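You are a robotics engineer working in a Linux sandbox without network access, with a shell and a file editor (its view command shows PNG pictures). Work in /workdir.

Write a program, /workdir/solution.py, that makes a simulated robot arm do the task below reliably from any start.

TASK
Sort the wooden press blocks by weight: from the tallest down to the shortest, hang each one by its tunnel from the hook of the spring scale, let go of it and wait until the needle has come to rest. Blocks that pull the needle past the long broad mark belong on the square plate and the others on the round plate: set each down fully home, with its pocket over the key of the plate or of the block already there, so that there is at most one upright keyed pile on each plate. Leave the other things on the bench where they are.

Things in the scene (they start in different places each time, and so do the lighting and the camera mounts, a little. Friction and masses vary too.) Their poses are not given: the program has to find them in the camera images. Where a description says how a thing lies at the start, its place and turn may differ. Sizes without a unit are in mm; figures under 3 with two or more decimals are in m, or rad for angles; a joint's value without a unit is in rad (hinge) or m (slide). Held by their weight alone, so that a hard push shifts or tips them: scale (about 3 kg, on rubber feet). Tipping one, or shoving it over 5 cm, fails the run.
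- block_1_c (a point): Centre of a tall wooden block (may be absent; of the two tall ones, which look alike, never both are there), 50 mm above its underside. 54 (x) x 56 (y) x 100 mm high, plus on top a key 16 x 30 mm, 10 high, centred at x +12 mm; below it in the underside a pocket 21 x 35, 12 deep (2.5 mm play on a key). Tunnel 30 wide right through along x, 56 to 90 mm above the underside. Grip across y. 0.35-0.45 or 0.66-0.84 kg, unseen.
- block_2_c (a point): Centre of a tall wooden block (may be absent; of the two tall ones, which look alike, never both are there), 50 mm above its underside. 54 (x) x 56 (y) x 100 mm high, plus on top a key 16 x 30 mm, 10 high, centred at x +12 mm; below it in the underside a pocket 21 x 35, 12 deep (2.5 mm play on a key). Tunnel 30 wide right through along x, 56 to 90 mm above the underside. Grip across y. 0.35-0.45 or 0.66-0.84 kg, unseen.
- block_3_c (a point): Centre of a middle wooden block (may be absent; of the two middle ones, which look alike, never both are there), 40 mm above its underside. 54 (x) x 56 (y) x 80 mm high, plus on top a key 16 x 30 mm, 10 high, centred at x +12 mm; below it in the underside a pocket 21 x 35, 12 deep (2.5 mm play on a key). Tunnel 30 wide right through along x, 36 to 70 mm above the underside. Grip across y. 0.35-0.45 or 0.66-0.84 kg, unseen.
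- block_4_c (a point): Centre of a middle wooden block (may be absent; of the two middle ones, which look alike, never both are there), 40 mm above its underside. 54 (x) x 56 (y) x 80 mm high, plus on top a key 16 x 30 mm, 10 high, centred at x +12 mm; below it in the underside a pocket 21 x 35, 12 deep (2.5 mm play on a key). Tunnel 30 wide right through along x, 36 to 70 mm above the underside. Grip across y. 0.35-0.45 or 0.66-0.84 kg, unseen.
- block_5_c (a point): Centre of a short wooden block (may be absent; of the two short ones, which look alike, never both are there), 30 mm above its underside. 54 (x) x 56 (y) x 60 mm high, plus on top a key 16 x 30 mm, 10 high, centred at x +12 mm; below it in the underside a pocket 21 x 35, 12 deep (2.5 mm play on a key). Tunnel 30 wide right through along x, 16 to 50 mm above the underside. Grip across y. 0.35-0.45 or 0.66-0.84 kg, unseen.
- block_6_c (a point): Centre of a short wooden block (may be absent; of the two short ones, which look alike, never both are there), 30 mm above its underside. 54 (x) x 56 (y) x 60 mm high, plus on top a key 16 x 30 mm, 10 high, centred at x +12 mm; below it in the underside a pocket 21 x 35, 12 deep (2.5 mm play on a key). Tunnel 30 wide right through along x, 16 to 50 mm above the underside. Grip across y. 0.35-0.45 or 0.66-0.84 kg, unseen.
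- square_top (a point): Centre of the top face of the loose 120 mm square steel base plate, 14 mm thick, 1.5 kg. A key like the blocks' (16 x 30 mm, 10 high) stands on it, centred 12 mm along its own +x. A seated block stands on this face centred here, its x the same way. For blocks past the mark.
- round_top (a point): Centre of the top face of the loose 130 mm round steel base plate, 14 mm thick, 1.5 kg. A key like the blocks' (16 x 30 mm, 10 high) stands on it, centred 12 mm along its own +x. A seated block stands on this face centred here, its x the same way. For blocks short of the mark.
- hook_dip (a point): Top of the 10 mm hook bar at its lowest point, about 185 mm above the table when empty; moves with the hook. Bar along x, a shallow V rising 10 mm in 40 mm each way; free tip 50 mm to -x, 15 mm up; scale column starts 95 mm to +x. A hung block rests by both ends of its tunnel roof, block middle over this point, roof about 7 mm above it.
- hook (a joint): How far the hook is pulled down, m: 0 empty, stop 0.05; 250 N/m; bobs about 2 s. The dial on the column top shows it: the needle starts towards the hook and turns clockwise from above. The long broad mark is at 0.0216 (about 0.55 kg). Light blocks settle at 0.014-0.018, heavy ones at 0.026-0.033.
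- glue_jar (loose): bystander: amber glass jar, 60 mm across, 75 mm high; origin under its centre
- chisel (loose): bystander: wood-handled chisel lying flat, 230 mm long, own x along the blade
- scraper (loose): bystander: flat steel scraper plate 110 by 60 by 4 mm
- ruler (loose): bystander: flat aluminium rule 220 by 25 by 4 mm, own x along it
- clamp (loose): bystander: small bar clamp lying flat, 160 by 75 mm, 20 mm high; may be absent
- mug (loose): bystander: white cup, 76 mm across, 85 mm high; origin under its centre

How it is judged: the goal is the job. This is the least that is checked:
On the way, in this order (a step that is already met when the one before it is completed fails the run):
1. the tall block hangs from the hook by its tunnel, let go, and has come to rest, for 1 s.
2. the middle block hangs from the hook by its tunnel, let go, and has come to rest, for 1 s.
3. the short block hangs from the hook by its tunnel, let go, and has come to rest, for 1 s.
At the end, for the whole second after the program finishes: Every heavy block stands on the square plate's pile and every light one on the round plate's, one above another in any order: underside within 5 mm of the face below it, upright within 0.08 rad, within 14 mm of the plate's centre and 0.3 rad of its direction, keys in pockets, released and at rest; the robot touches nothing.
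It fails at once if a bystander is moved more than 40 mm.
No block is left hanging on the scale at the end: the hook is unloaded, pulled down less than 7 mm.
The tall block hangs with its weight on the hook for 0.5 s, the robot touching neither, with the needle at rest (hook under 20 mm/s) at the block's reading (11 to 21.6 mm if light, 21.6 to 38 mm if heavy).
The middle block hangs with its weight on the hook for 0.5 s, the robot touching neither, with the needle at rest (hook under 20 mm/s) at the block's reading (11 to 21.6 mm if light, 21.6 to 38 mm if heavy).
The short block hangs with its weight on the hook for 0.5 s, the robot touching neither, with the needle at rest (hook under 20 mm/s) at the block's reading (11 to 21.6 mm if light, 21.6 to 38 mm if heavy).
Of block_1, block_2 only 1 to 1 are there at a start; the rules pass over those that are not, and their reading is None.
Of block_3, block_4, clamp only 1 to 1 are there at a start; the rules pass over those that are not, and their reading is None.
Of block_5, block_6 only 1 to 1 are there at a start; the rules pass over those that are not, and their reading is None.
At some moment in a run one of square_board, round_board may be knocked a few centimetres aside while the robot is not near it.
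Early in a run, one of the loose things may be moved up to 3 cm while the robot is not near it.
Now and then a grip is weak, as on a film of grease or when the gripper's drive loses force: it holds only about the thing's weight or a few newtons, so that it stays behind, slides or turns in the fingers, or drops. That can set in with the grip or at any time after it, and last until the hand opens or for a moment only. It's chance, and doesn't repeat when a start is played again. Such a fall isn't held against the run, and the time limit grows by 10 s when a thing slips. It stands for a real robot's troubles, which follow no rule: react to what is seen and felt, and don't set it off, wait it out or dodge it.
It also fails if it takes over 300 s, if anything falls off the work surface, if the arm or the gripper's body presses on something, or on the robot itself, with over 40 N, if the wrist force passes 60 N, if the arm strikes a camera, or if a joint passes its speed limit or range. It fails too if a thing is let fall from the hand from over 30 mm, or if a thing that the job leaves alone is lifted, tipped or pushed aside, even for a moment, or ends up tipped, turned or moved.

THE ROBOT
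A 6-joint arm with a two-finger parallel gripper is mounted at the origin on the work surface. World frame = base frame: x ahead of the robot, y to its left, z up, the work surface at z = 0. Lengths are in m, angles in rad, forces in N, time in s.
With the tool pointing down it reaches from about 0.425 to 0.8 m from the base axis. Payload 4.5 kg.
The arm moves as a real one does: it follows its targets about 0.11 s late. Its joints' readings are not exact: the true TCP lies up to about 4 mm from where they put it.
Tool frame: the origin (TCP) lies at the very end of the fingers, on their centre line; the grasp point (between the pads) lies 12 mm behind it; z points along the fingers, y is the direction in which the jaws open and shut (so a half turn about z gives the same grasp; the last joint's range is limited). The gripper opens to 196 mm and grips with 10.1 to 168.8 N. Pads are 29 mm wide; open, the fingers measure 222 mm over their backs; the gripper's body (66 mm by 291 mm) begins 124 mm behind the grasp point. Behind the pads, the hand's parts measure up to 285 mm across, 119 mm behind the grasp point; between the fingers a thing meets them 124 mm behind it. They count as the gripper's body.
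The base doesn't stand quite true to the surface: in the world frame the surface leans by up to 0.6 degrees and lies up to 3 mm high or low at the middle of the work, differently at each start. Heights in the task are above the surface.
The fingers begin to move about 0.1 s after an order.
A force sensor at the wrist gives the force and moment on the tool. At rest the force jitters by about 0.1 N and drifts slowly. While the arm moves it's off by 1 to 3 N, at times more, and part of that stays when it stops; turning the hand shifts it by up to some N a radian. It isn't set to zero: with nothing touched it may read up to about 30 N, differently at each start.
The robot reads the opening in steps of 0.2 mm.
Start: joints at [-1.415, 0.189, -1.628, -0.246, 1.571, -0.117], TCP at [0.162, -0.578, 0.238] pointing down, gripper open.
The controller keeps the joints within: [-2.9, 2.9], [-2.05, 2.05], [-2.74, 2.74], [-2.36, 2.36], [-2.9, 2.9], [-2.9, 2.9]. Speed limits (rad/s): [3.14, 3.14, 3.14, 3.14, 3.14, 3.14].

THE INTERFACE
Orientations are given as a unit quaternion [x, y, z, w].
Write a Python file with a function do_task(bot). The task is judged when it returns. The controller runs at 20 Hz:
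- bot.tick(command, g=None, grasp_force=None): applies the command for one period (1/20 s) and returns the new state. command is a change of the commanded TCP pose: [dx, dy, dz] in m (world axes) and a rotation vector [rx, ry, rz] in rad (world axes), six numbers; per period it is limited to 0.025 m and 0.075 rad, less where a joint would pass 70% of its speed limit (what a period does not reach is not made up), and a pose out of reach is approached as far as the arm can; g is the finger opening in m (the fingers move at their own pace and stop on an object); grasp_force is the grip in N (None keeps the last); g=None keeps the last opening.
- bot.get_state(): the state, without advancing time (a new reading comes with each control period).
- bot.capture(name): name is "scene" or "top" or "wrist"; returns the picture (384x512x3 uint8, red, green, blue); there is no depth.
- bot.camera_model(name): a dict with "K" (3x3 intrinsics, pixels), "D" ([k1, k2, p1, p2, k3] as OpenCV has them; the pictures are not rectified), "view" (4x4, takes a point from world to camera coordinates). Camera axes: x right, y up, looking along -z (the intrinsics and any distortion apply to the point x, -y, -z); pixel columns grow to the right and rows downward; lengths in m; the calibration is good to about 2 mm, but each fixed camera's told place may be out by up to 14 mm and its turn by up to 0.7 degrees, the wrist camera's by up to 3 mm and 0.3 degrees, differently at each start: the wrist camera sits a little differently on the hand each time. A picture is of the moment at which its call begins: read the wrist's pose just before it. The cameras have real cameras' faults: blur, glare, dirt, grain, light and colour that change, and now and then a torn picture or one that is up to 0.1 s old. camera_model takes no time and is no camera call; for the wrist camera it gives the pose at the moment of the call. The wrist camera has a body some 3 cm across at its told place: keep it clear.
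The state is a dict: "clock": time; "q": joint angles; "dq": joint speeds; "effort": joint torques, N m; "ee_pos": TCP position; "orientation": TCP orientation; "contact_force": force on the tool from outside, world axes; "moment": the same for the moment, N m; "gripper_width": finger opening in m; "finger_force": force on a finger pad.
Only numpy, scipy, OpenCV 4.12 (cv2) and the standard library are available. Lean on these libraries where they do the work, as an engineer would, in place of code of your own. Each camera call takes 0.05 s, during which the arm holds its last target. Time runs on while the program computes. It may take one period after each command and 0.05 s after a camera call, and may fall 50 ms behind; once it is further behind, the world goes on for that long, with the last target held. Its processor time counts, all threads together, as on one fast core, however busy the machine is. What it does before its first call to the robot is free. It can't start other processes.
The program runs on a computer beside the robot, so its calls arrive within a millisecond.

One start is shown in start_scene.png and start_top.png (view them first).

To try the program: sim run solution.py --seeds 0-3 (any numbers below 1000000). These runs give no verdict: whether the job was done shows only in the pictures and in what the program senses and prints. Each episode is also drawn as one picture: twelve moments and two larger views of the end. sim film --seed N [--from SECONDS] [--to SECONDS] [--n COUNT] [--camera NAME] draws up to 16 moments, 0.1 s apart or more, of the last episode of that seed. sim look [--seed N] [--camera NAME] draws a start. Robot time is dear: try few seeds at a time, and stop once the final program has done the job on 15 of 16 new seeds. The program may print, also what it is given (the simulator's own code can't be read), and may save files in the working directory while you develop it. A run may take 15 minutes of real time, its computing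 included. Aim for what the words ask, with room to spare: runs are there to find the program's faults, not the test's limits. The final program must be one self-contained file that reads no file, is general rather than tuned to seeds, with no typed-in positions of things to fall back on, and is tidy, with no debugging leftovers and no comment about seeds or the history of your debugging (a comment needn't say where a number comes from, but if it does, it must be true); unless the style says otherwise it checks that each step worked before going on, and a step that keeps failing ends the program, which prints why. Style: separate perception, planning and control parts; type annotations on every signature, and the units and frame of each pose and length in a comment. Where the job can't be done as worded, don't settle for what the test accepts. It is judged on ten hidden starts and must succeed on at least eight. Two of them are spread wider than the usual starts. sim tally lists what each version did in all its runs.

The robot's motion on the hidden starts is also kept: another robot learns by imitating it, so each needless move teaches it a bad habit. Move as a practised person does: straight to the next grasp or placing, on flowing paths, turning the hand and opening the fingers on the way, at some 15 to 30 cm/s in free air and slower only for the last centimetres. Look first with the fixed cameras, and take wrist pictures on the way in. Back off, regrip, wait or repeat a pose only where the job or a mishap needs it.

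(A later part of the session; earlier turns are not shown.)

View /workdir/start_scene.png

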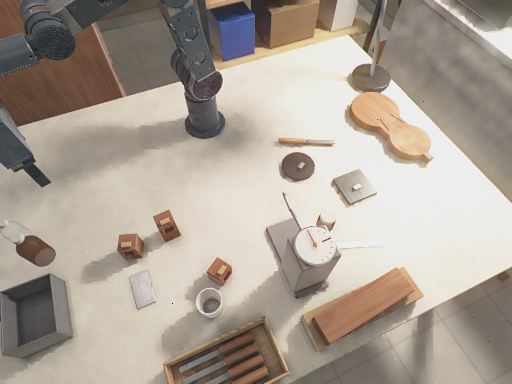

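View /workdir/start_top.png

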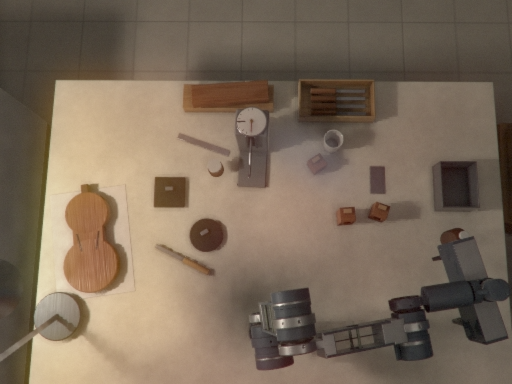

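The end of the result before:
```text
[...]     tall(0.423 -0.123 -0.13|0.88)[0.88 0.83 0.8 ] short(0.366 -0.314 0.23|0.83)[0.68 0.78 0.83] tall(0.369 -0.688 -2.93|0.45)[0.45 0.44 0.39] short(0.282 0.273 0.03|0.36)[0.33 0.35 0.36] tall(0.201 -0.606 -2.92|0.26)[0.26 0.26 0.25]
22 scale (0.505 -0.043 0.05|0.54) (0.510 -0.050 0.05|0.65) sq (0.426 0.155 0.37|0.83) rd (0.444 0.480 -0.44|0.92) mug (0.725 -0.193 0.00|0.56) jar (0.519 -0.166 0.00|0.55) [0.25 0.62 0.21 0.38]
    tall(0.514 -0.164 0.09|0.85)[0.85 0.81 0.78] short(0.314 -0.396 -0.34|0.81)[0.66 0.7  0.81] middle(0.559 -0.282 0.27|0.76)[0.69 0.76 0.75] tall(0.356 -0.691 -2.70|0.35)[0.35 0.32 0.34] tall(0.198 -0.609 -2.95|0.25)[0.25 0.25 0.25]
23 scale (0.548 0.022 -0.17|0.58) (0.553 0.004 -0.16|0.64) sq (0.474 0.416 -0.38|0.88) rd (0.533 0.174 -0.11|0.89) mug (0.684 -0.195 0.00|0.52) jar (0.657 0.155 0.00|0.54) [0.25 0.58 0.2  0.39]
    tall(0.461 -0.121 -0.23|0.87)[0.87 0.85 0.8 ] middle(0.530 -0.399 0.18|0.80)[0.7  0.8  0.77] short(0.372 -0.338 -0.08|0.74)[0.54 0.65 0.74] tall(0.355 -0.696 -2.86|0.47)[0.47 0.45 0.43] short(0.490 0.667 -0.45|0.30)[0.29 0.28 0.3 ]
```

```bash
cd /workdir; cat > dev/t_mug.py <<'E'
exec(open('/workdir/dev/common.py').read())
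def one(i):
    d=pickle.load(open(f'data/p0_{i}.pkl','rb'))
    vs=[mkview(d[n][0],np.median(d[n][1],0)) for n in('scene','top')]
    sc=find_scale(vs);c=consensus(sc)
    vs=[v._replace(camera=nudged(v.camera,(c.pose-m.pose)[:3,3])) for v,m in zip(vs,sc)]
    scr=SCALE.solids.placed(c.pose)
    bl=find_blocks(vs,scr); o=f'{i} '
    rs=[round(max(search(v,BLOCKS[n],[b[n].pose],.01,scr)[0][0] for n in b if b[n].score==max(m.score for m in b.values())),2) for b in bl[:4] for v in vs[:1] if b['tall'].score>.3]
    scr=joined([scr]+[BLOCKS['tall'].solids.placed(b['tall'].pose) for b in bl if max(m.score for m in b.values())>.6])
    for r in (.032,.034):
        sh=Shape(np.concatenate([ring_edge(.085*Z,r,Z,DARK,.004),ring_edge((0,0,0),.038,-Z,PLAIN,.006)]),cylinder_boxes(.038,.085),.085)
        sh.edges['faces'][sh.edges['look']==DARK,1]=-Z
        o+=fmt(find_standing(vs,sh,[0],[0],scr))
    s=d['s'];H=make_pose(s['ee_pos'],Rotation.from_quat(s['orientation']).as_rotvec())
    v=mkview(d['wrist'][0],d['wrist'][1][0]);v=v._replace(camera=np.linalg.inv(H)@v.camera)
    m=locate(v,pads_shape(s['gripper_width']),[np.eye(4)],.008,np.array([.01,.01,.01,1e-3,1e-3,.01]),boxes())
    return o+f' pads {difference(m.pose,np.eye(4))*1e3} {m.score:.2f} {rs}'
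from multiprocessing import Pool
print('\n'.join(Pool(4).map(one,range(24))))
E
python3 dev/t_mug.py
```

```text
0 (0.339 -0.684 0.00|0.41)(0.696 -0.205 -0.00|0.62) pads [-1.8847  0.8501 -3.454   0.0218 -0.0033 -3.9206] 0.98 [1.03, 1.05, 0.07, 0.24]
1 (0.724 -0.212 -0.00|0.73)(0.347 -0.667 -0.00|0.47) pads [-1.5513 -1.5792 -3.0385  0.0206 -0.0028 -2.3333] 0.98 [1.1, 1.01, 1.02, 0.28]
2 (0.359 -0.672 0.00|0.44)(0.358 -0.672 -0.00|0.53) pads [-2.4536  1.2457 -2.2052 -0.0357  0.0066  1.2279] 0.97 [1.07, 0.81, 1.01, 0.7]
3 (0.728 -0.175 -0.00|0.50)(0.352 -0.692 -0.00|0.47) pads [-0.2405  0.3804 -3.889   0.022  -0.0023 -0.6288] 0.98 [1.11, 1.08, 0.99, 0.01]
4 (0.704 -0.255 0.00|0.64)(0.704 -0.261 0.00|0.68) pads [ 0.3163  0.5113 -0.5135  0.0075 -0.0101 -3.8854] 0.98 [1.08, 1.0, 1.12, 0.38]
5 (0.755 -0.225 -0.00|0.60)(0.346 -0.687 -0.00|0.52) pads [ 1.8377  1.3077 -1.5948 -0.0093 -0.0083  1.9132] 0.98 [1.04, 0.93, 0.87, 0.47]
6 (0.741 -0.294 -0.00|0.67)(0.742 -0.298 0.00|0.69) pads [-0.6016  1.235  -4.5392  0.0046  0.0104 -2.9816] 0.98 [0.99, 1.09, 1.12, 0.02]
7 (0.355 -0.681 -0.00|0.42)(0.347 -0.680 -0.00|0.48) pads [-0.6911 -0.105  -3.6343 -0.0004 -0.0205 -3.5638] 0.97 [0.95, 0.82, 0.49, 0.11]
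8 (0.689 -0.204 0.00|0.65)(0.689 -0.206 -0.00|0.59) pads [-1.1034 -0.1653 -3.4631 -0.034   0.0022  1.9892] 0.98 [1.01, 0.89, 0.03, 0.27]
9 (0.751 -0.218 0.00|0.69)(0.351 -0.677 -0.00|0.49) pads [ 0.0937  1.9129 -3.3026 -0.0067  0.0168 -0.527 ] 0.97 [1.07, 0.97, 0.9, 0.04]
10 (0.555 -0.289 0.00|0.73)(0.554 -0.290 -0.00|0.72) pads [-1.8532 -1.6158 -1.0518  0.0315  0.0013 -1.7948] 0.98 [0.98, 1.02, 0.1, 0.18]
11 (0.644 -0.203 -0.00|0.61)(0.643 -0.206 -0.00|0.68) pads [-2.5733  1.9604 -1.8145 -0.0361 -0.0026  0.5024] 0.98 [0.95, 1.05, 0.24, 0.65]
12 (0.719 -0.231 -0.00|0.71)(0.351 -0.677 0.00|0.48) pads [ 0.5689  0.0089 -4.492   0.0071  0.0132 -0.0759] 0.98 [0.91, 0.92, 0.87, 0.17]
13 (0.685 -0.225 0.00|0.68)(0.684 -0.227 -0.00|0.70) pads [-0.1628  2.3677 -4.097  -0.026  -0.0075  0.309 ] 0.98 [1.02, 0.9, 0.91, 0.06]
14 (0.675 -0.240 0.00|0.64)(0.351 -0.673 -0.00|0.53) pads [-1.4281  0.9894 -3.0003  0.0197  0.0082 -0.3491] 0.98 [1.06, 0.89, 0.82, 0.04]
15 (0.345 -0.668 0.00|0.44)(0.349 -0.671 -0.00|0.51) pads [-0.3018 -2.441  -4.4677  0.0062  0.0082 -0.6793] 0.98 [1.05, 0.96, 0.99, 0.3]
16 (0.734 -0.261 -0.00|0.66)(0.735 -0.263 -0.00|0.70) pads [-2.0253  0.2622 -4.2263 -0.008   0.006   0.9581] 0.98 [0.83, 1.03, 0.83, 0.07]
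17 (0.346 -0.672 -0.00|0.46)(0.345 -0.673 -0.00|0.50) pads [ 1.353   0.3101 -4.7812 -0.0143 -0.004   3.1451] 0.98 [0.96, 0.85, 1.04, 0.34]
18 (0.701 -0.236 -0.00|0.65)(0.700 -0.237 -0.00|0.71) pads [-2.0656  0.9828 -4.4912 -0.0092  0.0122  2.4063] 0.98 [0.91, 0.96, 0.86, 0.54]
19 (0.360 -0.669 -0.00|0.42)(0.352 -0.672 -0.00|0.49) pads [-0.7445 -1.1345 -2.5863 -0.0201  0.0015  2.196 ] 0.98 [1.07, 1.03, 0.99, 0.08]
20 (0.683 -0.207 -0.00|0.57)(0.338 -0.695 0.00|0.37) pads [-0.4817  0.4766 -3.8192  0.0188 -0.0108 -1.7234] 0.97 [0.96, 0.99, 1.0, 0.06]
21 (0.721 -0.185 -0.00|0.74)(0.721 -0.185 0.00|0.78) pads [ 0.6688  1.053  -3.6469 -0.0204 -0.011  -0.4927] 0.98 [0.96, 0.93, 0.06, 0.19]
22 (0.348 -0.687 0.00|0.46)(0.518 -0.166 0.00|0.53) pads [-1.0308  1.189  -1.4856  0.0541  0.0188 -2.6797] 0.91 [1.1, 0.93, 1.01, -0.02]
23 (0.679 -0.192 0.00|0.67)(0.679 -0.191 0.00|0.67) pads [-1.3763  1.0237 -5.5045 -0.0208 -0.0257  1.1869] 0.97 [1.08, 1.02, 1.01, 0.18]
```

```bash
cd /workdir; python3 - <<'E'
import re
p='src/a_geometry.py';s=open(p).read()
a=s.index('def vessel_shape');b=s.index('def scale_shape')
s=s[:a]+'''def mug_shape() -> Shape:
    """The mug, known by the two sides of its rim."""
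    rims = [ring_edge(0.085 * Z, 0.033, Z, DARK, 0.003), ring_edge(0.085 * Z, 0.038, Z, BRIGHT, 0.007)]
    rims[0]["faces"][:, 1] = -Z
    return Shape(np.concatenate(rims), cylinder_boxes(0.038, 0.085), 0.085)


'''+s[b:]
s=re.sub(r'VESSELS = .*\n','MUG = mug_shape()\n',s)
open(p,'w').write(s)
p='src/c_survey.py';s=open(p).read()
a=s.index('def find_standing');b=s.index('def wooden_spots')
s=s[:a]+'''def find_plate(views: Sequence[View], shape: Shape, angles: Vector, screens: Boxes) -> Match:
    """A plate among screens (world frame); angles (rad) are the turns at which its rim looks different."""
    fits = []
    for place in distinct((pose for view in views for pose in sweep(view, shape, angles, boxes())), 0.015):
        rough = [item for view in views
                 for item in search(view, shape, turned(place, full_turn(24)), 0.012, screens)[:1]]
        guess = max(rough, key=lambda item: item[0], default=(0.0, place))[1]
        fits.append(consensus([locate(view, shape, [guess], 0.012, FLAT, screens) for view in views]))
    return max(fits, key=lambda fit: fit.score)


def find_mug(views: Sequence[View], blocks: Sequence[Pose], screens: Boxes) -> Match | None:
    """The mug, if it stands beside one of the blocks, where the fingers could meet it (world frame)."""
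    places = [pose @ make_pose(0.1 * X) for block in blocks for pose in turned(block, full_turn(7))]
    rough = [item for view in views for place in places for item in search(view, MUG, [place], 0.045, screens)
             if min(distance(item[1], block) for block in blocks) > 0.06]
    fits = [consensus([locate(view, MUG, [pose], 0.012, FLAT, screens) for view in views])
            for _, pose in sorted(rough, key=lambda item: -item[0])[:4]]
    return max((fit for fit in fits if fit.score > SEEN), key=lambda fit: fit.score, default=None)


'''+s[b:]
s=s.replace("if score > 0.3), 0.05)[:5]","if score > 0.5), 0.05)[:4]")
s+='''def name_blocks(scores: Sequence[dict[str, float]]) -> dict[str, int]:
    """Which candidate is which block, from each one's score under each name. Only the middle block may be absent."""
    choices = [dict(zip(names, picks)) for names in (tuple(BLOCKS), ("tall", "short"))
               for picks in itertools.permutations(range(len(scores)), len(names))]
    if not choices:
        raise Failure("fewer than two blocks are to be seen")
    return max(choices, key=lambda choice: sum(scores[pick][name] - CLEARLY_SEEN for name, pick in choice.items()))


def read_needle(view: View, scale: Pose) -> float | None:
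    """The hook travel (m) that the needle shows on a scale (world frame), or None if no needle stands out."""
    dial = locate(view, DIAL, [scale @ make_pose(DIAL_CENTRE[0] * X)], 0.015, FLAT * (1, 1, 1, 1, 1, 0.001), boxes())
    angles, radii = np.arange(-0.6, 3.6, 0.02)[:, None], np.arange(0.012, 0.04, 0.002)
    points = np.stack([-radii * np.cos(angles), radii * np.sin(angles), 0 * angles * radii], -1)
    colours = view.sample(view.project(transform(dial.pose, points + (DIAL_CENTRE[2] + 0.002) * Z)))
    darkness = 1 - colours[..., 1:].mean(2) / np.median(colours[..., 1:])
    off_mark = (radii < 0.019) | (np.abs(angles - MARK_PULL * NEEDLE_RATE) * radii > 0.0055)
    profile = (darkness * off_mark).sum(1) / np.maximum(off_mark.sum(1), 8)
    ridge = ndimage.gaussian_filter1d(profile, 2) - ndimage.median_filter(profile, 45)
    if dial.score < SEEN or ridge.max() < 0.05:
        return None
    return float(angles[ridge.argmax(), 0] / NEEDLE_RATE)


'''
open(p,'w').write(s)
p='src/b_match.py';s=open(p).read()
s=s.replace("SEEN = 0.42  # least match score that counts as a sighting\n","SEEN = 0.42  # least match score that counts as a sighting of a thing near where it was expected\nCLEARLY_SEEN = 0.6  # the same for a thing that could be anywhere\n")
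open(p,'w').write(s)
E
cat > src/d_world.py <<'E'
# ======================================================================================================================
# Perception: keeping track of the bench
# ======================================================================================================================

PLANAR = np.ix_([0, 1, 2, 5], [0, 1, 2, 5])  # the x, y, z and yaw part of a pose covariance


class Sighting(NamedTuple):
    """One wrist-camera measurement of a thing."""
    match: Match  # world frame, or tool frame for a held block
    eye: Array  # m, where the camera was, same frame
    trust: float  # a picture taken on the move may be stale, and counts for less


def agree(first: Sighting, second: Sighting) -> bool:
    """Whether two sightings show a thing at one pose, allowing for the arm's error between the two viewpoints."""
    drift = 0.008 * np.linalg.norm(first.eye - second.eye)
    covariance = (first.match.covariance + second.match.covariance)[PLANAR] + drift ** 2 * np.eye(4)
    error = difference(first.match.pose, second.match.pose)[[0, 1, 2, 5]]
    return bool(error @ np.linalg.solve(covariance, error) < 12)


class Thing:
    """A thing and the running estimate of its pose (world frame, or tool frame for a held block)."""

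    def __init__(self, shape: Shape, pose: Pose, freedom: Array = STANDING) -> None:
        self.shape = shape
        self.sightings: deque[Sighting] = deque(maxlen=8)
        self.reset(pose, freedom)

    def reset(self, pose: Pose, freedom: Array = STANDING) -> None:
        """Start afresh from a pose (the thing's frame of reference) that no wrist picture has confirmed."""
        self.pose, self.freedom = pose, freedom
        self.sightings.clear()
        self.confirmed = False  # the latest picture and at least one more bear the pose out

    def solids(self) -> Boxes:
        """The room that the thing takes, in the frame of its pose."""
        return self.shape.solids.placed(self.pose)

    def add(self, sighting: Sighting) -> None:
        """Set the pose to the weighted mean of the largest group of recent sightings that agree."""
        self.sightings.appendleft(sighting)
        groups = [[age for age, other in enumerate(self.sightings) if agree(first, other)]
                  for first in itertools.islice(self.sightings, 3)]
        group = max(groups, key=lambda ages: sum(self.sightings[age].trust * 0.7 ** age for age in ages))
        start = self.sightings[group[0]].match.pose
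        information, pull = np.zeros((6, 6)), np.zeros(6)
        for other in (self.sightings[age] for age in group):
            drift = 0.008 * np.linalg.norm(other.eye - sighting.eye)
            weight = np.linalg.inv(other.match.covariance + drift ** 2 * np.eye(6))
            information += weight
            pull += weight @ difference(other.match.pose, start)
        self.pose = nudged(start, *np.split(np.linalg.solve(information, pull), 2))
        self.confirmed = group[0] == 0 and len(group) > 1

    def track(self, view: View, velocity: Array, reach: float, screens: Boxes) -> None:
        """Look for the thing within reach (m) of its pose in a wrist view taken at a velocity (m/s, same frame)."""
        self.confirmed = False
        match = locate(view, self.shape, [self.pose], 0.008, self.freedom, screens) if self.sightings else None
        if match is None or match.score < 0.85 * max(other.match.score for other in self.sightings):
            guesses = turned(self.pose, np.arange(-3, 4) * (0.025 if self.shape is SCALE else 0.15))
            wider = locate(view, self.shape, guesses[3:4] if self.freedom is GRIPPED else guesses, reach,
                           self.freedom, screens)
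            match = wider if match is None or wider.score > match.score + 0.03 else match
        if match.score > SEEN:
            noise = np.diag(np.r_[3 * [0.0005], 3 * [0.004]] ** 2)
            noise[:3, :3] += np.outer(velocity, velocity) * 0.008 ** 2
            self.add(Sighting(match._replace(covariance=match.covariance + noise), view.camera[:3, 3],
                              2.0 if np.linalg.norm(velocity) < 0.01 else 1.0))


class Eyes:
    """The three cameras, with their told places corrected."""

    def __init__(self, bot: Any) -> None:
        self.bot = bot
        self.shifts = {name: np.zeros(3) for name in ("scene", "top")}  # m, world frame
        self.wrist_shift = np.zeros(3)  # m, tool frame

    def told(self, name: str, shots: int = 1) -> View:
        """A view (world frame) from a camera's told place; the median of three shots is free of tears."""
        model = self.bot.camera_model(name)
        images = [np.asarray(self.bot.capture(name)) for _ in range(shots)]
        image = images[0] if shots == 1 else np.median(images, 0)
        camera = np.linalg.inv(model["view"]) @ np.diag([1.0, -1.0, -1.0, 1.0])
        return View(image.astype(np.float32), np.asarray(model["K"]), np.asarray(model["D"]), camera)

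    def corrected(self, name: str, view: View) -> View:
        """A fixed camera's view (world frame) from its corrected place."""
        return view._replace(camera=nudged(view.camera, self.shifts[name]))

    def fixed(self, name: str, shots: int = 1) -> View:
        """A view (world frame) from a fixed camera."""
        return self.corrected(name, self.told(name, shots))

    def wrist(self) -> tuple[View, Pose]:
        """A wrist view in the tool frame, and the hand's pose (world frame) at that moment."""
        hand = hand_pose(self.bot.get_state())
        view = self.told("wrist")
        return view._replace(camera=nudged(np.linalg.inv(hand) @ view.camera, self.wrist_shift)), hand

    def calibrate_wrist(self) -> None:
        """Correct the wrist camera's place from where it sees the finger pads."""
        pads = pads_shape(self.bot.get_state()["gripper_width"])
        freedom = np.array([0.01, 0.01, 0.01, 0.001, 0.001, 0.01])
        fits = [locate(self.wrist()[0], pads, [np.eye(4)], 0.008, freedom, boxes()) for _ in range(3)]
        offsets = [fit.pose[:3, 3] for fit in fits if fit.score > CLEARLY_SEEN]
        if offsets:
            self.wrist_shift = -np.median(offsets, 0) * (1, 1, 0)


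def hand_pose(state: dict[str, Any]) -> Pose:
    """The TCP's pose (world frame) in a robot state."""
    return make_pose(state["ee_pos"], Rotation.from_quat(state["orientation"]).as_rotvec())


def resting_poses(shape: Shape, centre: Array, angles: Vector) -> list[list[Pose]]:
    """For each way in which a block can lie, its poses at angles (rad) over a point (m) of the bench (world frame)."""
    lean = np.arctan2(KEY_HEIGHT, BLOCK_HALF[0] + KEY_X - KEY_HALF[0])  # upside down, on its key and one edge
    ways = [(0 * X, shape.height / 2), (np.pi / 2 * X, BLOCK_HALF[1]), (-np.pi / 2 * X, BLOCK_HALF[1]),
            (np.pi / 2 * Y, BLOCK_HALF[0]), (-np.pi / 2 * Y, BLOCK_HALF[0]),
            ((np.pi + lean) * Y, shape.height / 2 * np.cos(lean) + BLOCK_HALF[0] * np.sin(lean))]
    return [[pose @ make_pose(-shape.height / 2 * Z) for pose in turned(make_pose(centre + rise * Z, turn), angles)]
            for turn, rise in ways]


class Bench:
    """What is known of the things on the bench (world frame)."""

    def __init__(self, eyes: Eyes) -> None:
        """Survey the bench with the fixed cameras."""
        self.eyes = eyes
        told = {name: eyes.told(name, 3) for name in eyes.shifts}
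        self.scale_as_told = dict(zip(told, find_scale(list(told.values()))))
        self.scale = Thing(SCALE, consensus(list(self.scale_as_told.values())).pose)
        self.align_cameras()
        self.first_views = told
        views = [eyes.corrected(name, view) for name, view in told.items()]
        self.plates: dict[str, Thing] = {}
        for name, angles in (("square", full_turn(24)[:6]), ("round", [0])):
            match = find_plate(views, PLATES[name], angles, self.scale.solids())
            if match.score < SEEN:
                raise Failure(f"the {name} plate is not to be seen")
            self.plates[name] = Thing(PLATES[name], match.pose)
        self.piles: dict[str, list[Thing]] = {name: [plate] for name, plate in self.plates.items()}
        candidates = find_blocks(views, self.scale.solids())
        scores = [{name: fit.score for name, fit in fits.items()} for fits in candidates]
        picks = name_blocks(scores)
        self.blocks = {name: Thing(BLOCKS[name], candidates[pick][name].pose) for name, pick in picks.items()}
        self.height_scores = [scores[pick] for pick in picks.values()]
        self.bystanders: list[Thing] = []
        mug = find_mug(views, [block.pose for block in self.blocks.values()], self.solids())
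        if mug:
            self.bystanders.append(Thing(MUG, mug.pose))

    def things(self) -> list[Thing]:
        """Everything that is kept track of."""
        return [self.scale, *self.plates.values(), *self.blocks.values(), *self.bystanders]

    def solids(self, *without: Thing | None) -> Boxes:
        """The room (world frame) taken by all but some things."""
        return joined(thing.solids() for thing in self.things() if thing not in without)

    def align_cameras(self) -> None:
        """Shift the fixed cameras so that they see the scale where it is best known to be."""
        for name, match in self.scale_as_told.items():
            self.eyes.shifts[name] = (self.scale.pose - match.pose)[:3, 3]

    def restack(self, pile: list[Thing], seen: Thing) -> None:
        """Move the rest of a pile in line with the one thing of it that was seen."""
        levels = np.cumsum([0.0] + [thing.shape.height for thing in pile])
        for thing, level in zip(pile, levels - levels[pile.index(seen)]):
            if thing is not seen:
                thing.reset(nudged(seen.pose, level * Z))

    def check_plates(self, view: View, screens: Boxes) -> None:
        """Follow a plate that a fixed camera's view shows knocked aside (screens in the world frame)."""
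        for name, plate in self.plates.items():
            match = locate(view, plate.shape, turned(plate.pose, (-0.3, -0.15, 0, 0.15, 0.3)), 0.06, FLAT,
                           joined([screens, self.solids(plate)]))
            if match.score > CLEARLY_SEEN and distance(match.pose, plate.pose) > 0.012:
                plate.reset(nudged(plate.pose, (match.pose - plate.pose)[:3, 3]))
                self.restack(self.piles[name], plate)

    def bare_spots(self) -> Array:
        """Points (m, world frame) with bare bench all round them in both of the survey's pictures."""
        grid = bench_grid(0.005, 0.0)
        busy = np.zeros(grid.shape[:2], bool)
        for name, view in self.first_views.items():
            view = self.eyes.corrected(name, view)
            plan = np.log(np.maximum(view.sample(view.project(grid)), 0) + 15)
            busy |= np.max([ndimage.gaussian_gradient_magnitude(layer, 1.3) for layer in cv2.split(plan)], 0) > 0.035
        bare = (ndimage.distance_transform_edt(~busy, 0.005) > 0.075) & in_work_area(grid, 0.7)
        return grid[::5, ::5][bare[::5, ::5]]

    def find_fallen(self, block: Thing, views: Sequence[View], hand: Boxes) -> Match | None:
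        """A dropped block, however it lies, in views partly screened by the hand (world frame)."""
        screens = joined([hand, self.solids(block)])
        others = [other.pose for other in self.blocks.values() if other is not block]
        spots = [spot for view in views for spot in wooden_spots(view)[:10] if distance(spot, block.pose) < 0.4
                 and all(np.linalg.norm((spot - other)[:2, 3]) > 0.045 for other in others)]
        rough = []
        for spot in sorted(distinct(spots, 0.025), key=lambda spot: distance(spot, block.pose))[:3]:
            for view, guesses in itertools.product(views, resting_poses(block.shape, spot[:3, 3], full_turn(20))):
                rough += search(view, block.shape, guesses, 0.03, screens)[:1]
        fits = [consensus([locate(view, block.shape, [pose], 0.012, LOOSE, screens) for view in views])
                for _, pose in sorted(rough, key=lambda item: -item[0])[:10]]
        return max((fit for fit in fits if fit.score > 0.5), key=lambda fit: fit.score, default=None)


E
cat > src/e_plan.py <<'E'
# ======================================================================================================================
# Planning
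# ======================================================================================================================

FAST, NEAR, SLOW = 0.25, 0.15, 0.08  # m/s: in free air, beside things, and for the last centimetres
CRUISE_HEIGHT = 0.115  # m above the bench: what travels across it stays higher, and so clear of all bystanders
LEAST_GAP, GOOD_GAP = 0.003, 0.012  # m between the hand or its load and anything else

# The arm's build in m, fitted to its joint and TCP readings.
SHOULDER_HEIGHT, UPPER_ARM, FOREARM, WRIST_LINK, SIDE_OFFSET, TOOL_LENGTH = 0.2644, 0.3739, 0.3106, 0.2245, 0.0701, 0.3176


class Waypoint(NamedTuple):
    """A pose to pass through."""
    pose: Pose  # world frame: of the block in a Route, otherwise of the TCP
    speed: float  # m/s on the way to it


Route = list[Waypoint]  # a block's way in from free air to where it rests


class Grip(NamedTuple):
    """A way of holding a block."""
    hand: Pose  # the TCP in the block's frame
    width: float  # m between the closed pads
    opening: float  # m between the open pads


def within_reach(hands: Array) -> Array:
    """Which TCP poses (n x 4 x 4, world frame) the arm takes elbow up, clear of its limits and of the bench."""
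    fingers = hands[:, :3, 2]
    wrist = hands[:, :3, 3] - TOOL_LENGTH * fingers
    out = np.sqrt(np.maximum((wrist[:, :2] ** 2).sum(1) - SIDE_OFFSET ** 2, 1e-6))
    base = np.arctan2(wrist[:, 1], wrist[:, 0]) - np.arctan2(SIDE_OFFSET, out)
    ahead = np.c_[np.cos(base), np.sin(base), np.zeros(len(base))]
    slope = np.arctan2(-fingers[:, 2], (fingers * ahead).sum(1))  # of the wrist link, from the vertical
    link = ahead * np.sin(slope)[:, None] + Z * np.cos(slope)[:, None]
    out, up = out - WRIST_LINK * np.sin(slope), wrist[:, 2] - WRIST_LINK * np.cos(slope) - SHOULDER_HEIGHT
    elbow = np.arccos(np.clip((out ** 2 + up ** 2 - UPPER_ARM ** 2 - FOREARM ** 2) / (2 * UPPER_ARM * FOREARM), -1, 1))
    shoulder = np.arctan2(out, up) - np.arctan2(FOREARM * np.sin(elbow), UPPER_ARM + FOREARM * np.cos(elbow))
    twist = np.arccos(np.clip((hands[:, :3, 0] * link).sum(1), -1, 1))
    return ((elbow > 0.35) & (elbow < 2.66) & (np.abs(slope - shoulder - elbow) < 2.1) & (twist < 2.8)
            & (out > 0.03) & (up > -0.1))


def gaps(moving: Boxes, fixed: Boxes) -> Array:
    """For each moving box its gap (m, at most 0.05) to the fixed ones (same frame), by the separating axis test."""
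    offsets = moving.poses[:, None, :3, 3] - fixed.poses[:, :3, 3]
    outside = np.abs(np.einsum("mfk,fkj->mfj", offsets, fixed.poses[:, :3, :3])) - fixed.halves
    near = np.linalg.norm(np.maximum(outside, 0), axis=2) < np.linalg.norm(moving.halves, axis=1)[:, None] + 0.05
    m, f = np.nonzero(near)
    first, second = moving.poses[m, :3, :3], fixed.poses[f, :3, :3]
    crossed = np.cross(first.swapaxes(1, 2)[:, :, None], second.swapaxes(1, 2)[:, None]).reshape(-1, 9, 3)
    axes = np.concatenate([first.swapaxes(1, 2), second.swapaxes(1, 2), unit(crossed + 1e-9)], 1)
    apart = (np.abs(axes @ offsets[m, f, :, None]) - np.abs(axes @ first) @ moving.halves[m, :, None]
             - np.abs(axes @ second) @ fixed.halves[f, :, None])
    result = np.full(len(moving.poses), 0.05)
    np.minimum.at(result, m, apart.max((1, 2), initial=-1.0))
    return result


def hand_envelope(opening: float) -> Boxes:
    """The fingers at an opening (m), and the body, wrist and camera with a little room to spare (tool frame)."""
    hand = hand_boxes(opening)
    hand.halves[2] += 0.005
    return joined([hand, boxes(((0.055, -0.05, -0.27), (0.105, 0.0, -0.22)),
                               ((-0.05, -0.05, -0.37), (0.05, 0.05, -0.23)))])


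def clearance(path: Sequence[Pose], parts: Boxes, obstacles: Boxes) -> float:
    """Least gap (m) between parts (tool frame) and obstacles along a TCP path (world frame); -1 if out of reach."""
    hands = [path[0][None]]
    for start, end in itertools.pairwise(path):
        step = difference(end, start)
        count = int((np.linalg.norm(step[:3]) + 0.15 * np.linalg.norm(step[3:])) / 0.02) + 1
        shares = np.arange(1, count + 1)[:, None] / count
        hands.append(np.tile(start, (count, 1, 1)))
        hands[-1][:, :3, 3] += shares * step[:3]
        hands[-1][:, :3, :3] = Rotation.from_rotvec(shares * step[3:]).as_matrix() @ start[:3, :3]
    hands = np.concatenate(hands)
    if not within_reach(hands).all():
        return -1.0
    moving = Boxes((hands[:, None] @ parts.poses).reshape(-1, 4, 4), np.tile(parts.halves, (len(hands), 1)))
    return float(gaps(moving, obstacles).min())


def levelled(pose: Pose) -> Pose:
    """A nearly upright pose (world frame) without its tilt."""
    return make_pose(pose[:3, 3], np.arctan2(pose[1, 0], pose[0, 0]) * Z)


def bench_route(block: Pose) -> Route:
    """Straight down to a block's pose (world frame) on the bench."""
    return [Waypoint(nudged(block, CRUISE_HEIGHT * Z), FAST), Waypoint(nudged(block, 0.025 * Z), NEAR),
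            Waypoint(block, SLOW)]


def hook_route(scale: Pose, shape: Shape, facing: float, pull: float) -> Route:
    """Thread a block over the hook of a scale (world frame) and lower it by a pull (m), turned by facing (0 or pi rad).

    The tunnel follows the V of the bar, so that roof and floor stay about equally far from it.
    """
    dip = levelled(scale @ make_pose(HOOK_HEIGHT * Z))
    steps = [(-0.115, 0.025, FAST), (-0.095, 0.024, SLOW), (-0.065, 0.022, SLOW), (-0.030, 0.019, SLOW),
             (0.0, 0.014, SLOW), (0.0, ROOF_OVER_DIP - pull, 0.06)]  # block middle and roof from the dip, speed
    return [Waypoint(dip @ make_pose((x, 0, roof + ROOF_DEPTH - shape.height), facing * Z), speed)
            for x, roof, speed in steps]


def pile_route(top: Thing, shape: Shape, hand: Pose) -> Route:
    """Down onto the top thing of a pile, from so far behind that the camera sees its key past the block.

    The hand is the TCP in the block's frame.
    """
    seat = levelled(top.pose @ make_pose(top.shape.height * Z))
    eye = transform(hand, np.array([0.08, 0.0, -0.246]))
    shadow = max(eye[0] + (BLOCK_HALF[0] - eye[0]) * (eye[2] + 0.04) / (eye[2] - z) for z in (0, shape.height))
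    back = float(np.clip(shadow + 0.02, 0.03, 0.09)) if hand[0, 0] > 0 else -0.04
    steps = [(-1.3 * back, max(0.07, CRUISE_HEIGHT - seat[2, 3]), FAST), (-back, 0.04, 0.1), (0.0, 0.021, SLOW),
             (0.0, 0.0, SLOW)]
    return [Waypoint(seat @ make_pose((x, 0, z)), speed) for x, z, speed in steps]


def possible_grips(shape: Shape, block: Pose, across_x: bool) -> list[tuple[float, Grip]]:
    """Grips on a block at a pose (world frame), each with its awkwardness, the most natural first."""
    middle, top = shape.height / 2 * Z, shape.height * Z
    points = [(top - 0.022 * Z, 0.0), (top - 0.008 * Z, 0.3)] if block[2, 2] > 0.9 else [(middle, 0.0)]
    jaws = [(Y, BLOCK_HALF[1], 0.0)] + [(X, BLOCK_HALF[0], 0.5)] * across_x
    down = -block[2, :3]
    grips = []
    for (jaw, half, jaw_cost), side, angle in itertools.product(jaws, (-1, 1), full_turn(36)):
        fingers = np.cos(angle) * Z + np.sin(angle) * np.cross(jaw, Z)
        tilt = np.arccos(np.clip(fingers @ down, -1, 1))
        if abs(jaw @ down) > 0.4 or tilt > 0.92:
            continue
        for (point, depth_cost), (room, room_cost) in itertools.product(points, ((0.014, 0.0), (0.007, 0.12))):
            hand = make_pose(point + GRASP_SETBACK * fingers + 0.012 * Y * (jaw is X))  # beside the tunnel's mouth
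            hand[:3, :3] = np.c_[np.cross(side * jaw, fingers), side * jaw, fingers]
            backwards = (block @ hand)[:2, 0] @ unit(block[:2, 3]) < 0
            grips.append((tilt + jaw_cost + depth_cost + room_cost + 1.0 * backwards,
                          Grip(hand, 2 * half, 2 * (half + room))))
    return sorted(grips, key=lambda item: item[0])


def grip_clearance(grip: Grip, route: Route, obstacles: Boxes) -> float:
    """Least gap (m) between the open hand and obstacles (world frame) along a block's route."""
    return clearance([point.pose @ grip.hand for point in route], hand_envelope(grip.opening), obstacles)


def choose_grip(shape: Shape, source: Route, target: Callable[[Pose], Route], obstacles: Boxes,
                across_x: bool = False) -> Grip | None:
    """The best grip that serves at both ends of a carry; target gives the route for a TCP pose in the block's frame."""
    best, best_cost = None, np.inf
    for cost, grip in possible_grips(shape, source[-1].pose, across_x):
        if cost >= best_cost:
            break
        gap = grip_clearance(grip, source, obstacles)
        if gap >= LEAST_GAP:
            gap = min(gap, grip_clearance(grip, target(grip.hand), obstacles))
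        cost += 60 * max(0.0, GOOD_GAP - gap)
        if gap >= LEAST_GAP and cost < best_cost:
            best, best_cost = grip, cost
    return best


def parking_poses(shape: Shape, block: Pose, spots: Array, obstacles: Boxes) -> Iterator[Pose]:
    """Poses (world frame) on bare spots (m) near a block in which to set it down for a new grip, upright ones first."""
    spots = spots[np.linalg.norm(spots, axis=1) > 0.44]
    found = 0
    for spot in sorted(spots, key=lambda spot: np.linalg.norm(spot - block[:3, 3])):
        upright = make_pose(spot, 0.5 * np.arctan2(spot[1], spot[0]) * Z)
        hand = upright @ make_pose(0.025 * Z, np.pi * X)
        if clearance([hand], joined([hand_envelope(0.09), boxes(((-0.05, -0.05, -0.1), (0.05, 0.05, 0.02)))]),
                     obstacles) > 0.015:
            angles = 0.5 * np.arctan2(spot[1], spot[0]) + np.array([0, 0.6, -0.6, 1.3, -1.3, 2.2, -2.2, np.pi])
            yield from itertools.chain(*resting_poses(shape, spot, angles)[:5 if block[2, 2] < -0.5 else 1])
            found += 1
            if found == 3:
                return


def plan_transit(start: Pose, end: Pose, parts: Boxes, obstacles: Boxes) -> list[Pose]:
    """Via poses for the shortest clear way of parts (tool frame) between two TCP poses (world frame)."""
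    wanted = min(0.025, clearance([start], parts, obstacles) - 0.002, clearance([end], parts, obstacles) - 0.002)
    ways: list[list[Pose]] = [[]]
    for shares, rise, inward in itertools.product(((0.5,), (0.2,), (0.8,), (0.0,), (1.0,), (0.15, 0.85), (0.0, 1.0)),
                                                  (0.0, 0.04, 0.08, 0.13, 0.18), (0.0, 0.04, 0.08, 0.14, -0.07)):
        vias = [between(start, end, share) for share in shares]
        ways.append([nudged(via, rise * Z - inward * unit(via[:3, 3] * (1, 1, 0))) for via in vias])
    best, best_gap = [], -np.inf
    for vias in sorted(ways, key=lambda way: sum(itertools.starmap(distance, itertools.pairwise([start, *way, end])))):
        gap = clearance([start, *vias, end], parts, obstacles)
        if gap >= wanted and gap > -1:
            return vias
        if gap > best_gap:
            best, best_gap = vias, gap
    if best_gap < LEAST_GAP:
        raise Failure("there is no clear way for the hand")
    return best


E
cat > src/f_control.py <<'E'
# ======================================================================================================================
# Control: the arm
# ======================================================================================================================

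PERIOD = 0.05  # s
TURN_RATE = 1.1  # rad/s of the hand
GRIP_FORCE = 40.0  # N
SMOOTHING = np.hanning(15)[1:-1] / np.hanning(15).sum()  # weights of the lead's last places, half a period apart


class Slipped(Exception):
    """The block has left the fingers."""


class Bumped(Exception):
    """The wrist felt a force that the motion should not have met."""


class Arm:
    """Flowing motion: a lead pose runs along straight lines, and the arm is sent to its running mean."""

    def __init__(self, bot: Any) -> None:
        self.bot = bot
        self.state = bot.get_state()
        self.commanded = hand_pose(self.state)  # world frame
        self.trail: deque[Pose] = deque([self.commanded] * len(SMOOTHING), len(SMOOTHING))  # world frame
        self.sent: deque[Array] = deque([self.commanded[:3, 3]] * 4, 4)  # m, world frame, one target per period
        self.sag = np.zeros(3)  # m, world frame: how far the arm stays from its target
        self.velocity = np.zeros(3)  # m/s, world frame
        self.forces: deque[Array] = deque([np.array(self.state["contact_force"])], 12)  # N, world axes
        self.opening = float(self.state["gripper_width"])  # m, as ordered
        self.held_width: float | None = None  # m between the pads while they hold a block

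    @property
    def lead(self) -> Pose:
        """Where the motion ordered so far ends (world frame)."""
        return self.trail[-1]

    @property
    def pose(self) -> Pose:
        """The TCP's measured pose (world frame)."""
        return hand_pose(self.state)

    def force(self, count: int) -> Array:
        """The mean of the last count readings of the wrist force (N, world axes, not zeroed)."""
        return np.mean(list(self.forces)[-count:], 0)

    def tick(self) -> None:
        """Send the arm to the mean of the lead's trail for one period."""
        trail = np.array(self.trail)
        target = make_pose(SMOOTHING @ trail[:, :3, 3] - self.sag,
                           Rotation.from_matrix(trail[:, :3, :3]).mean(SMOOTHING).as_rotvec())
        step = difference(target, self.commanded)
        step /= max(1.0, np.linalg.norm(step[:3]) / 0.024, np.linalg.norm(step[3:]) / 0.07)
        self.commanded = nudged(self.commanded, step[:3], step[3:])
        before, self.state = self.state, self.bot.tick(step, self.opening, GRIP_FORCE)
        elapsed = self.state["clock"] - before["clock"]
        self.velocity = (np.array(self.state["ee_pos"]) - before["ee_pos"]) / elapsed
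        self.forces.append(np.array(self.state["contact_force"]))
        self.sent.extend([self.sent[-1]] * (round(elapsed / PERIOD) - 1) + [self.commanded[:3, 3]])
        if self.held_width is not None and self.state["gripper_width"] < self.held_width - 0.008:
            self.held_width = None
            raise Slipped

    def learn_sag(self) -> None:
        """Update the sag from how far the arm is from its target of two periods ago."""
        error = self.state["ee_pos"] - self.sent[-3]
        self.sag += (0.15 if np.linalg.norm(self.velocity) < 0.1 else 0.03) * (error - self.sag)

    def advance(self, goal: Waypoint) -> bool:
        """Run the lead on for half a period towards a waypoint; whether it is there."""
        step = difference(goal.pose, self.lead)
        needed = max(np.linalg.norm(step[:3]) / goal.speed, np.linalg.norm(step[3:]) / TURN_RATE)
        count = max(1, round(needed / (PERIOD / 2)))
        self.trail.append(nudged(self.lead, step[:3] / count, step[3:] / count))
        return count == 1

    def follow(self, path: Callable[[], list[Waypoint]], look: Callable[[], None] | None = None, every: float = 0.2,
               limit: float = 20.0) -> None:
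        """Run the lead along a path of the TCP, which look may correct every so often (s); the arm flows on after.

        Stops and raises Bumped if the wrist force changes by more than the limit (N).
        """
        waypoints, index, free = path(), 0, self.force(4)
        due, looked = self.state["clock"] + 0.5 * every, False
        while index < len(waypoints):
            looking = look is not None and self.state["clock"] + PERIOD >= due - 1e-6
            for _ in range(2 + (looking or looked)):  # the periods on both sides of a picture make up for its pause
                index += self.advance(waypoints[min(index, len(waypoints) - 1)])
            self.tick()
            if np.linalg.norm(self.force(2) - free) > limit:
                self.halt()
                raise Bumped(self.force(2) - free)
            self.learn_sag()
            looked = looking
            if looking:
                look()
                waypoints, due = path(), self.state["clock"] + every

    def move(self, pose: Pose, speed: float) -> None:
        """Run the lead straight to a TCP pose (world frame) at a speed (m/s)."""
        self.follow(lambda: [Waypoint(pose, speed)])

    def coast(self) -> None:
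        """Let one period pass with the lead at rest."""
        self.trail.extend([self.lead] * 2)
        self.tick()

    def settle(self, speed: float = 0.006) -> None:
        """Wait until the arm has caught up with the lead and slowed to a speed (m/s)."""
        for _ in range(20):
            if distance(self.trail[2], self.lead) < 1e-4 and np.linalg.norm(self.velocity) < speed:
                return
            self.coast()

    def halt(self) -> None:
        """Drop the motion under way and hold the arm where it is."""
        self.trail.extend([nudged(self.commanded, (self.pose - self.commanded)[:3, 3])] * len(SMOOTHING))

    def touch(self, goal: Waypoint, push: float) -> bool:
        """Lower the TCP towards a waypoint until something bears on it with a push (N); whether something did."""
        free = self.force(10)[2]
        for _ in range(int(distance(self.lead, goal.pose) / goal.speed / PERIOD) + 8):
            self.advance(goal)
            self.advance(goal)
            self.tick()
            if self.force(1)[2] - free > push:
                self.halt()
                return True
        return False

    def grip(self, width: float) -> None:
        """Close the fingers, as the arm arrives, on a block of a width (m); raises Slipped if they meet none."""
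        self.settle(0.05)
        self.opening = width - 0.016
        widths = deque([np.inf], 3)
        for _ in range(30):
            self.coast()
            widths.append(self.state["gripper_width"])
            if np.ptp(widths) < 0.0005 and widths[-1] < width + 0.004:
                break
        if abs(widths[-1] - width) > 0.004:
            raise Slipped
        self.held_width = width

    def release(self, opening: float) -> None:
        """Open the fingers to an opening (m)."""
        self.held_width, self.opening = None, opening
        for _ in range(30):
            self.coast()
            if self.state["gripper_width"] > opening - 0.006:
                return
        raise Failure("the fingers do not open")


E
cat > src/g_task.py <<'E'
# ======================================================================================================================
# Control: the job
# ======================================================================================================================

TRIES = 4


class Job:
    """Weighs and piles the blocks one after another."""

    def __init__(self, bot: Any) -> None:
        self.eyes = Eyes(bot)
        self.eyes.calibrate_wrist()
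        self.bench = Bench(self.eyes)
        self.arm = Arm(bot)
        self.block = self.bench.blocks["tall"]  # the one being worked on
        self.grip = Grip(np.eye(4), 0.0, 0.0)  # the latest grip on it
        self.held: Thing | None = None  # that block in the tool frame, while it is in the fingers
        self.empty_force = np.zeros(3)  # N, world axes: the wrist's reading just before the latest grip

    def hand_on_block(self) -> Pose:
        """The TCP in the frame of the block: as seen if it is held, otherwise as planned."""
        return np.linalg.inv(self.held.pose) if self.held else self.grip.hand

    def hand_path(self, route: Route) -> list[Waypoint]:
        """The TCP's waypoints (world frame) along a route of the block."""
        return [point._replace(pose=point.pose @ self.hand_on_block()) for point in route]

    def look(self, *things: Thing) -> None:
        """Take a wrist picture and update the held block and some things from it."""
        view, hand = self.eyes.wrist()
        screens = hand_boxes(self.arm.state["gripper_width"] + 0.006)
        if self.held:
            self.held.track(view, np.zeros(3), 0.015, screens)
            self.block.pose = hand @ self.held.pose
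            screens = joined([screens, self.held.solids()])
        view = view._replace(camera=hand @ view.camera)
        for thing in things:
            thing.track(view, self.arm.velocity, 0.05, joined([screens.placed(hand), self.bench.solids(thing)]))

    def confirm(self, thing: Thing) -> bool:
        """If the pictures on the way in have not settled a thing's pose, stop and look again; whether it is settled."""
        for _ in range(TRIES):
            if thing.confirmed:
                break
            self.arm.settle()
            self.look(thing)
        return thing.confirmed

    def travel(self, gate: Callable[[], Waypoint], *things: Thing) -> None:
        """Move through free air to a TCP waypoint, looking at some things on the way."""
        parts = joined([hand_envelope(self.grip.opening)] + ([self.held.solids()] if self.held else []))
        vias = plan_transit(self.arm.lead, gate().pose, parts, self.bench.solids(self.block if self.held else None))

        def look_when_near() -> None:
            if distance(self.arm.pose, gate().pose) < 0.3:
                self.look(*things)

        self.arm.follow(lambda: [Waypoint(via, FAST) for via in vias] + [gate()], look_when_near, 0.35)

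    def close(self) -> None:
        """Grip the block."""
        self.arm.grip(self.grip.width)
        self.empty_force = self.arm.force(2)
        self.held = Thing(self.block.shape, np.linalg.inv(self.grip.hand), GRIPPED)

    def let_go(self) -> None:
        """Release the block where it is."""
        self.block.reset(self.arm.pose @ self.held.pose)
        self.held = None
        self.arm.release(self.grip.opening)

    def withdraw(self, route: Route) -> None:
        """Carry the block out along a route, backwards."""
        path = self.hand_path(route)
        back = [Waypoint(point.pose, after.speed * 1.3) for point, after in itertools.pairwise(path)][::-1]
        self.arm.follow(lambda: back, self.look, 0.4)

    def to_hook(self, hand: Pose, pull: float = 0.033) -> Route:
        return hook_route(self.bench.scale.pose, self.block.shape, np.pi * (hand[0, 0] < 0), pull)

    def pick(self) -> None:
        block, bench = self.block, self.bench
        self.grip = choose_grip(block.shape, bench_route(block.pose), self.to_hook, bench.solids(block))
        if self.grip is None:
            raise Failure("no grip")
        self.arm.opening = self.grip.opening
        path = lambda: self.hand_path(bench_route(levelled(block.pose)))
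        self.travel(lambda: path()[0], block, bench.scale)
        self.arm.follow(lambda: [Waypoint(nudged(path()[-1].pose, 0.06 * Z), NEAR)], lambda: self.look(block))
        if not self.confirm(block):
            raise Failure("block not seen")
        self.arm.follow(lambda: path()[1:])
        self.close()
        self.look(bench.scale)
        self.withdraw(bench_route(self.arm.lead @ self.held.pose))

    def hang(self) -> None:
        scale = self.bench.scale
        path = lambda: self.hand_path(self.to_hook(self.grip.hand))
        self.travel(lambda: path()[0], scale)
        self.arm.follow(lambda: path()[1:2], lambda: self.look(scale), 0.15)
        if not self.confirm(scale):
            raise Failure("scale not seen")
        self.arm.follow(lambda: path()[2:5], limit=8.0)
        weight = (self.empty_force - self.arm.force(12))[2]
        pull = float(np.clip(weight / SPRING_RATE, 0.016, 0.029))
        print("weight", weight)
        self.arm.follow(lambda: self.hand_path(self.to_hook(self.grip.hand, pull))[5:])
        self.arm.settle()
        self.let_go()
        self.block.freedom = LOOSE

    def read(self) -> float:
        for i in range(16):
            pull = read_needle(self.eyes.fixed("scene"), self.bench.scale.pose)
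            self.block.sightings.clear()
            self.look(self.block)
            self.arm.coast()
            print(round(self.arm.state['clock'],2), pull, difference(self.block.pose, self.to_hook(self.grip.hand, pull or 0)[-1].pose) * 1000)
        return pull

    def pile(self, pull: float) -> None:
        block, bench = self.block, self.bench
        pile = bench.piles["square" if pull > MARK_PULL else "round"]
        top = pile[-1]
        target = lambda hand: pile_route(top, block.shape, hand)
        source = self.to_hook(self.grip.hand, pull)
        self.grip = choose_grip(block.shape, source, target, bench.solids(block))
        if self.grip is None:
            raise Failure("no grip 2")
        self.arm.follow(lambda: self.hand_path(source)[-1:])
        self.close()
        self.look()
        self.withdraw(source)
        path = lambda: self.hand_path(target(self.grip.hand))
        self.travel(lambda: path()[0], top)
        self.arm.follow(lambda: path()[1:2], lambda: self.look(top), 0.15)
        if not self.confirm(top):
            raise Failure("top not seen")
        self.arm.follow(lambda: path()[2:3])
        seat = path()[-1].pose
        t = self.arm.touch(Waypoint(nudged(seat, -0.007 * Z), 0.02), 5.0)
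        print("touch", t, difference(self.arm.pose, seat) * 1000, self.arm.sag)
        self.arm.coast()
        self.let_go()
        pile.append(block)
        self.arm.follow(lambda: [Waypoint(nudged(seat, max(0.07, CRUISE_HEIGHT - seat[2, 3]) * Z), NEAR)])

    def run(self) -> None:
        for name, self.block in self.bench.blocks.items():
            self.pick()
            self.hang()
            self.bench.align_cameras()
            self.pile(self.read())
        self.arm.settle()


def do_task(bot: Any) -> None:
    """Sort the blocks; if a step keeps failing, stop and print why."""
    try:
        Job(bot).run()
    except Failure as failure:
        print(f"Stopped: {failure}.")
E
cat > dev/tail.py <<'E'

# ---- development wrapper: records pictures, states and sightings
import pickle, time, traceback
np.set_printoptions(precision=2, suppress=True, linewidth=170)
_real = do_task
class _Rec:
    def __init__(s, b): s.b=b; s.ticks=[]; s.shots=[]; s.ev=[]
    def get_state(s): return s.b.get_state()
    def camera_model(s,n): return s.b.camera_model(n)
    def capture(s,n):
        st=s.b.get_state(); m=s.b.camera_model(n); im=s.b.capture(n); s.shots.append((n,st,m,im)); return im
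    def tick(s,c,g=None,f=None):
        st=s.b.tick(c,g,f); s.ticks.append((np.array(c),g,st)); return st
def do_task(bot):
    r=_Rec(bot); _tr=Thing.track
    names={id(v):k for k,v in {**BLOCKS,**PLATES,'scale':SCALE,'mug':MUG}.items()}
    def track(self,view,vel,*a,**k):
        old=self.sightings[0] if self.sightings else None; t=time.process_time(); guess=self.pose
        o=_tr(self,view,vel,*a,**k)
        new=self.sightings[0] if self.sightings and self.sightings[0] is not old else None
        r.ev.append(dict(shot=len(r.shots)-1,name=names[id(self.shape)],held=self.freedom is GRIPPED,cam=view.camera,vel=vel,pose=self.pose,guess=guess,m=tuple(new.match) if new else None,ok=self.confirmed,dt=time.process_time()-t,screens=tuple(a[-1])))
        return o
    Thing.track=track
    try: _real(r)
    except Exception: print(traceback.format_exc()[-900:])
    finally: pickle.dump((r.ticks,r.shots,r.ev),open('/workdir/data/r_%s.pkl'%SEED,'wb'))
E
cat > dev/run.sh <<'E'
#!/bin/bash
cd /workdir; cat src/*.py > solution.py
for i in "$@"; do (cat solution.py; echo "SEED=$i"; cat dev/tail.py $EXTRA) > dev/w.py; sim run dev/w.py --seeds $i | grep -v '^1 run'; done
E
chmod +x dev/run.sh; time dev/run.sh 0
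```

```text
seed 0: stopped at 37.48 s: the program stopped with an error, or used up its computing time (37.48 s, 1.48 s of it while the program computed)
  peaks (forces smoothed over 0.04 s; joint_speed as a share of its limit): {'wrist_N': 12.53, 'joint_speed': 0.31}
  printed:
    Exception ignored in: <_io.BufferedWriter name='/workdir/data/r_0.pkl'>
    Traceback (most recent call last):
      File "/workdir/dev/w.py", line 1330, in do_task
        finally: pickle.dump((r.ticks,r.shots,r.ev),open('/workdir/data/r_%s.pkl'%SEED,'wb'))
    OSError: [Errno 27] File too large
    Traceback (most recent call last):
      File "/workdir/dev/w.py", line 1330, in do_task
        finally: pickle.dump((r.ticks,r.shots,r.ev),open('/workdir/data/r_%s.pkl'%SEED,'wb'))
                 ~~~~~~~~~~~^^^^^^^^^^^^^^^^^^^^^^^^^^^^^^^^^^^^^^^^^^^^^^^^^^^^^^^^^^^^^^^^^
    OSError: [Errno 27] File too large
    weight 5.442562422441597
    10.48 0.01718873385392472 [ 0.36  1.21 -1.29 15.12 -9.03 -3.95]
    10.63 0.025146481008519492 [ 0.79  2.16  8.79 19.39  1.15 -2.12]
    10.78 0.018143663512476094 [ 0.31  0.54 -0.78  7.6  -7.98  2.41]
    10.93 0.018780283284843675 [  1.28   1.38  -0.67  16.72 -10.73  -6.89]
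    11.08 0.018461973398659882 [ 0.16  1.02 -1.11 14.07 -0.81 -5.51]
    11.23 0.018780283284843675 [ 0.15  1.1  -0.92 15.43 -1.67 -2.78]
    11.38 0.018461973398659882 [ 0.1   0.93 -0.89 12.72 -2.92 -5.75]
    11.53 0.018461973398659882 [ 0.19  1.02 -0.74 13.57 -2.33 -5.72]
    11.68 0.018461973398659882 [-0.03  0.97 -1.33 14.22 -0.92 -1.45]
    11.83 0.018780283284843675 [ 0.16  1.01 -0.73 14.28 -2.52 -2.3 ]
    11.98 0.018461973398659882 [ 0.14  1.01 -1.08 14.21 -0.97 -3.69]
    12.13 0.018461973398659882 [ 0.18  0.94 -1.11 13.28 -2.82 -4.41]
    12.28 0.018461973398659882 [ 0.03  0.77 -1.33 11.61 -2.24 -4.44]
    12.43 0.018780283284843675 [-0.05  0.77 -1.19 12.43 -4.55  0.93]
    12.58 0.018780283284843675 [ 0.24  0.96 -0.89 13.02 -5.19 -5.26]
    12.73 0.018780283284843675 [ 0.03  0.87 -0.92 13.09 -2.19 -2.27]
    touch True [ 0.95  0.38  2.05  0.04 -3.83  0.12] [-0. -0.  0.]
    weight 12.433168355920207
    27.43 0.03628732702495218 [ 0.25  0.74  1.57 14.75  6.48 -4.82]
    27.58 0.03342253804929806 [ 0.22  0.73  2.38 17.36  5.75  0.6 ]
    27.73 0.03374084793548185 [ 0.2   0.81  1.33 17.02 14.17  1.76]
    27.88 0.03501408748021701 [ 0.11  0.78  2.77 15.86 12.47 -3.  ]
    28.03 0.03342253804929806 [ 0.06  0.8   1.48 16.82 11.53 -5.87]
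    28.18 0.03469577759403322 [-0.05  0.71  2.13 14.32 11.17 -2.91]
    28.33 0.03405915782166564 [ 0.07  0.75  1.74 16.16  9.35 -3.19]
    28.48 0.03405915782166564 [-0.    0.54  1.58 12.22  6.9   1.9 ]
    28.63 0.03405915782166564 [ 0.21  0.9   2.02 18.12 10.5  -2.1 ]
    28.78 0.03405915782166564 [ 0.    0.76  1.8  16.09 12.66 -1.03]
    28.93 0.03405915782166564 [ 0.1   0.66  1.72 14.28  5.78  3.05]
    29.08 0.03405915782166564 [ 0.08  0.71  1.89 14.94  6.61  1.84]
    29.23 0.03405915782166564 [ 0.14  0.73  1.75 15.5   8.4   1.69]
    29.38 0.03405915782166564 [-0.01  0.87  2.01 17.61 14.97 -4.92]
    29.53 0.03405915782166564 [-0.09  0.75  1.71 16.5  16.52 -1.87]
    29.68 0.03405915782166564 [ 0.13  0.65  1.65 13.43  3.88 -0.29]
    touch True [ 0.43  0.51  0.79  0.56 -2.57  0.16] [-0. -0.  0.]
seed 0 drawn, picture: /workdir/pics/film_27_0.png

real	1m8.040s
user	0m0.040s
sys	0m0.013s
```

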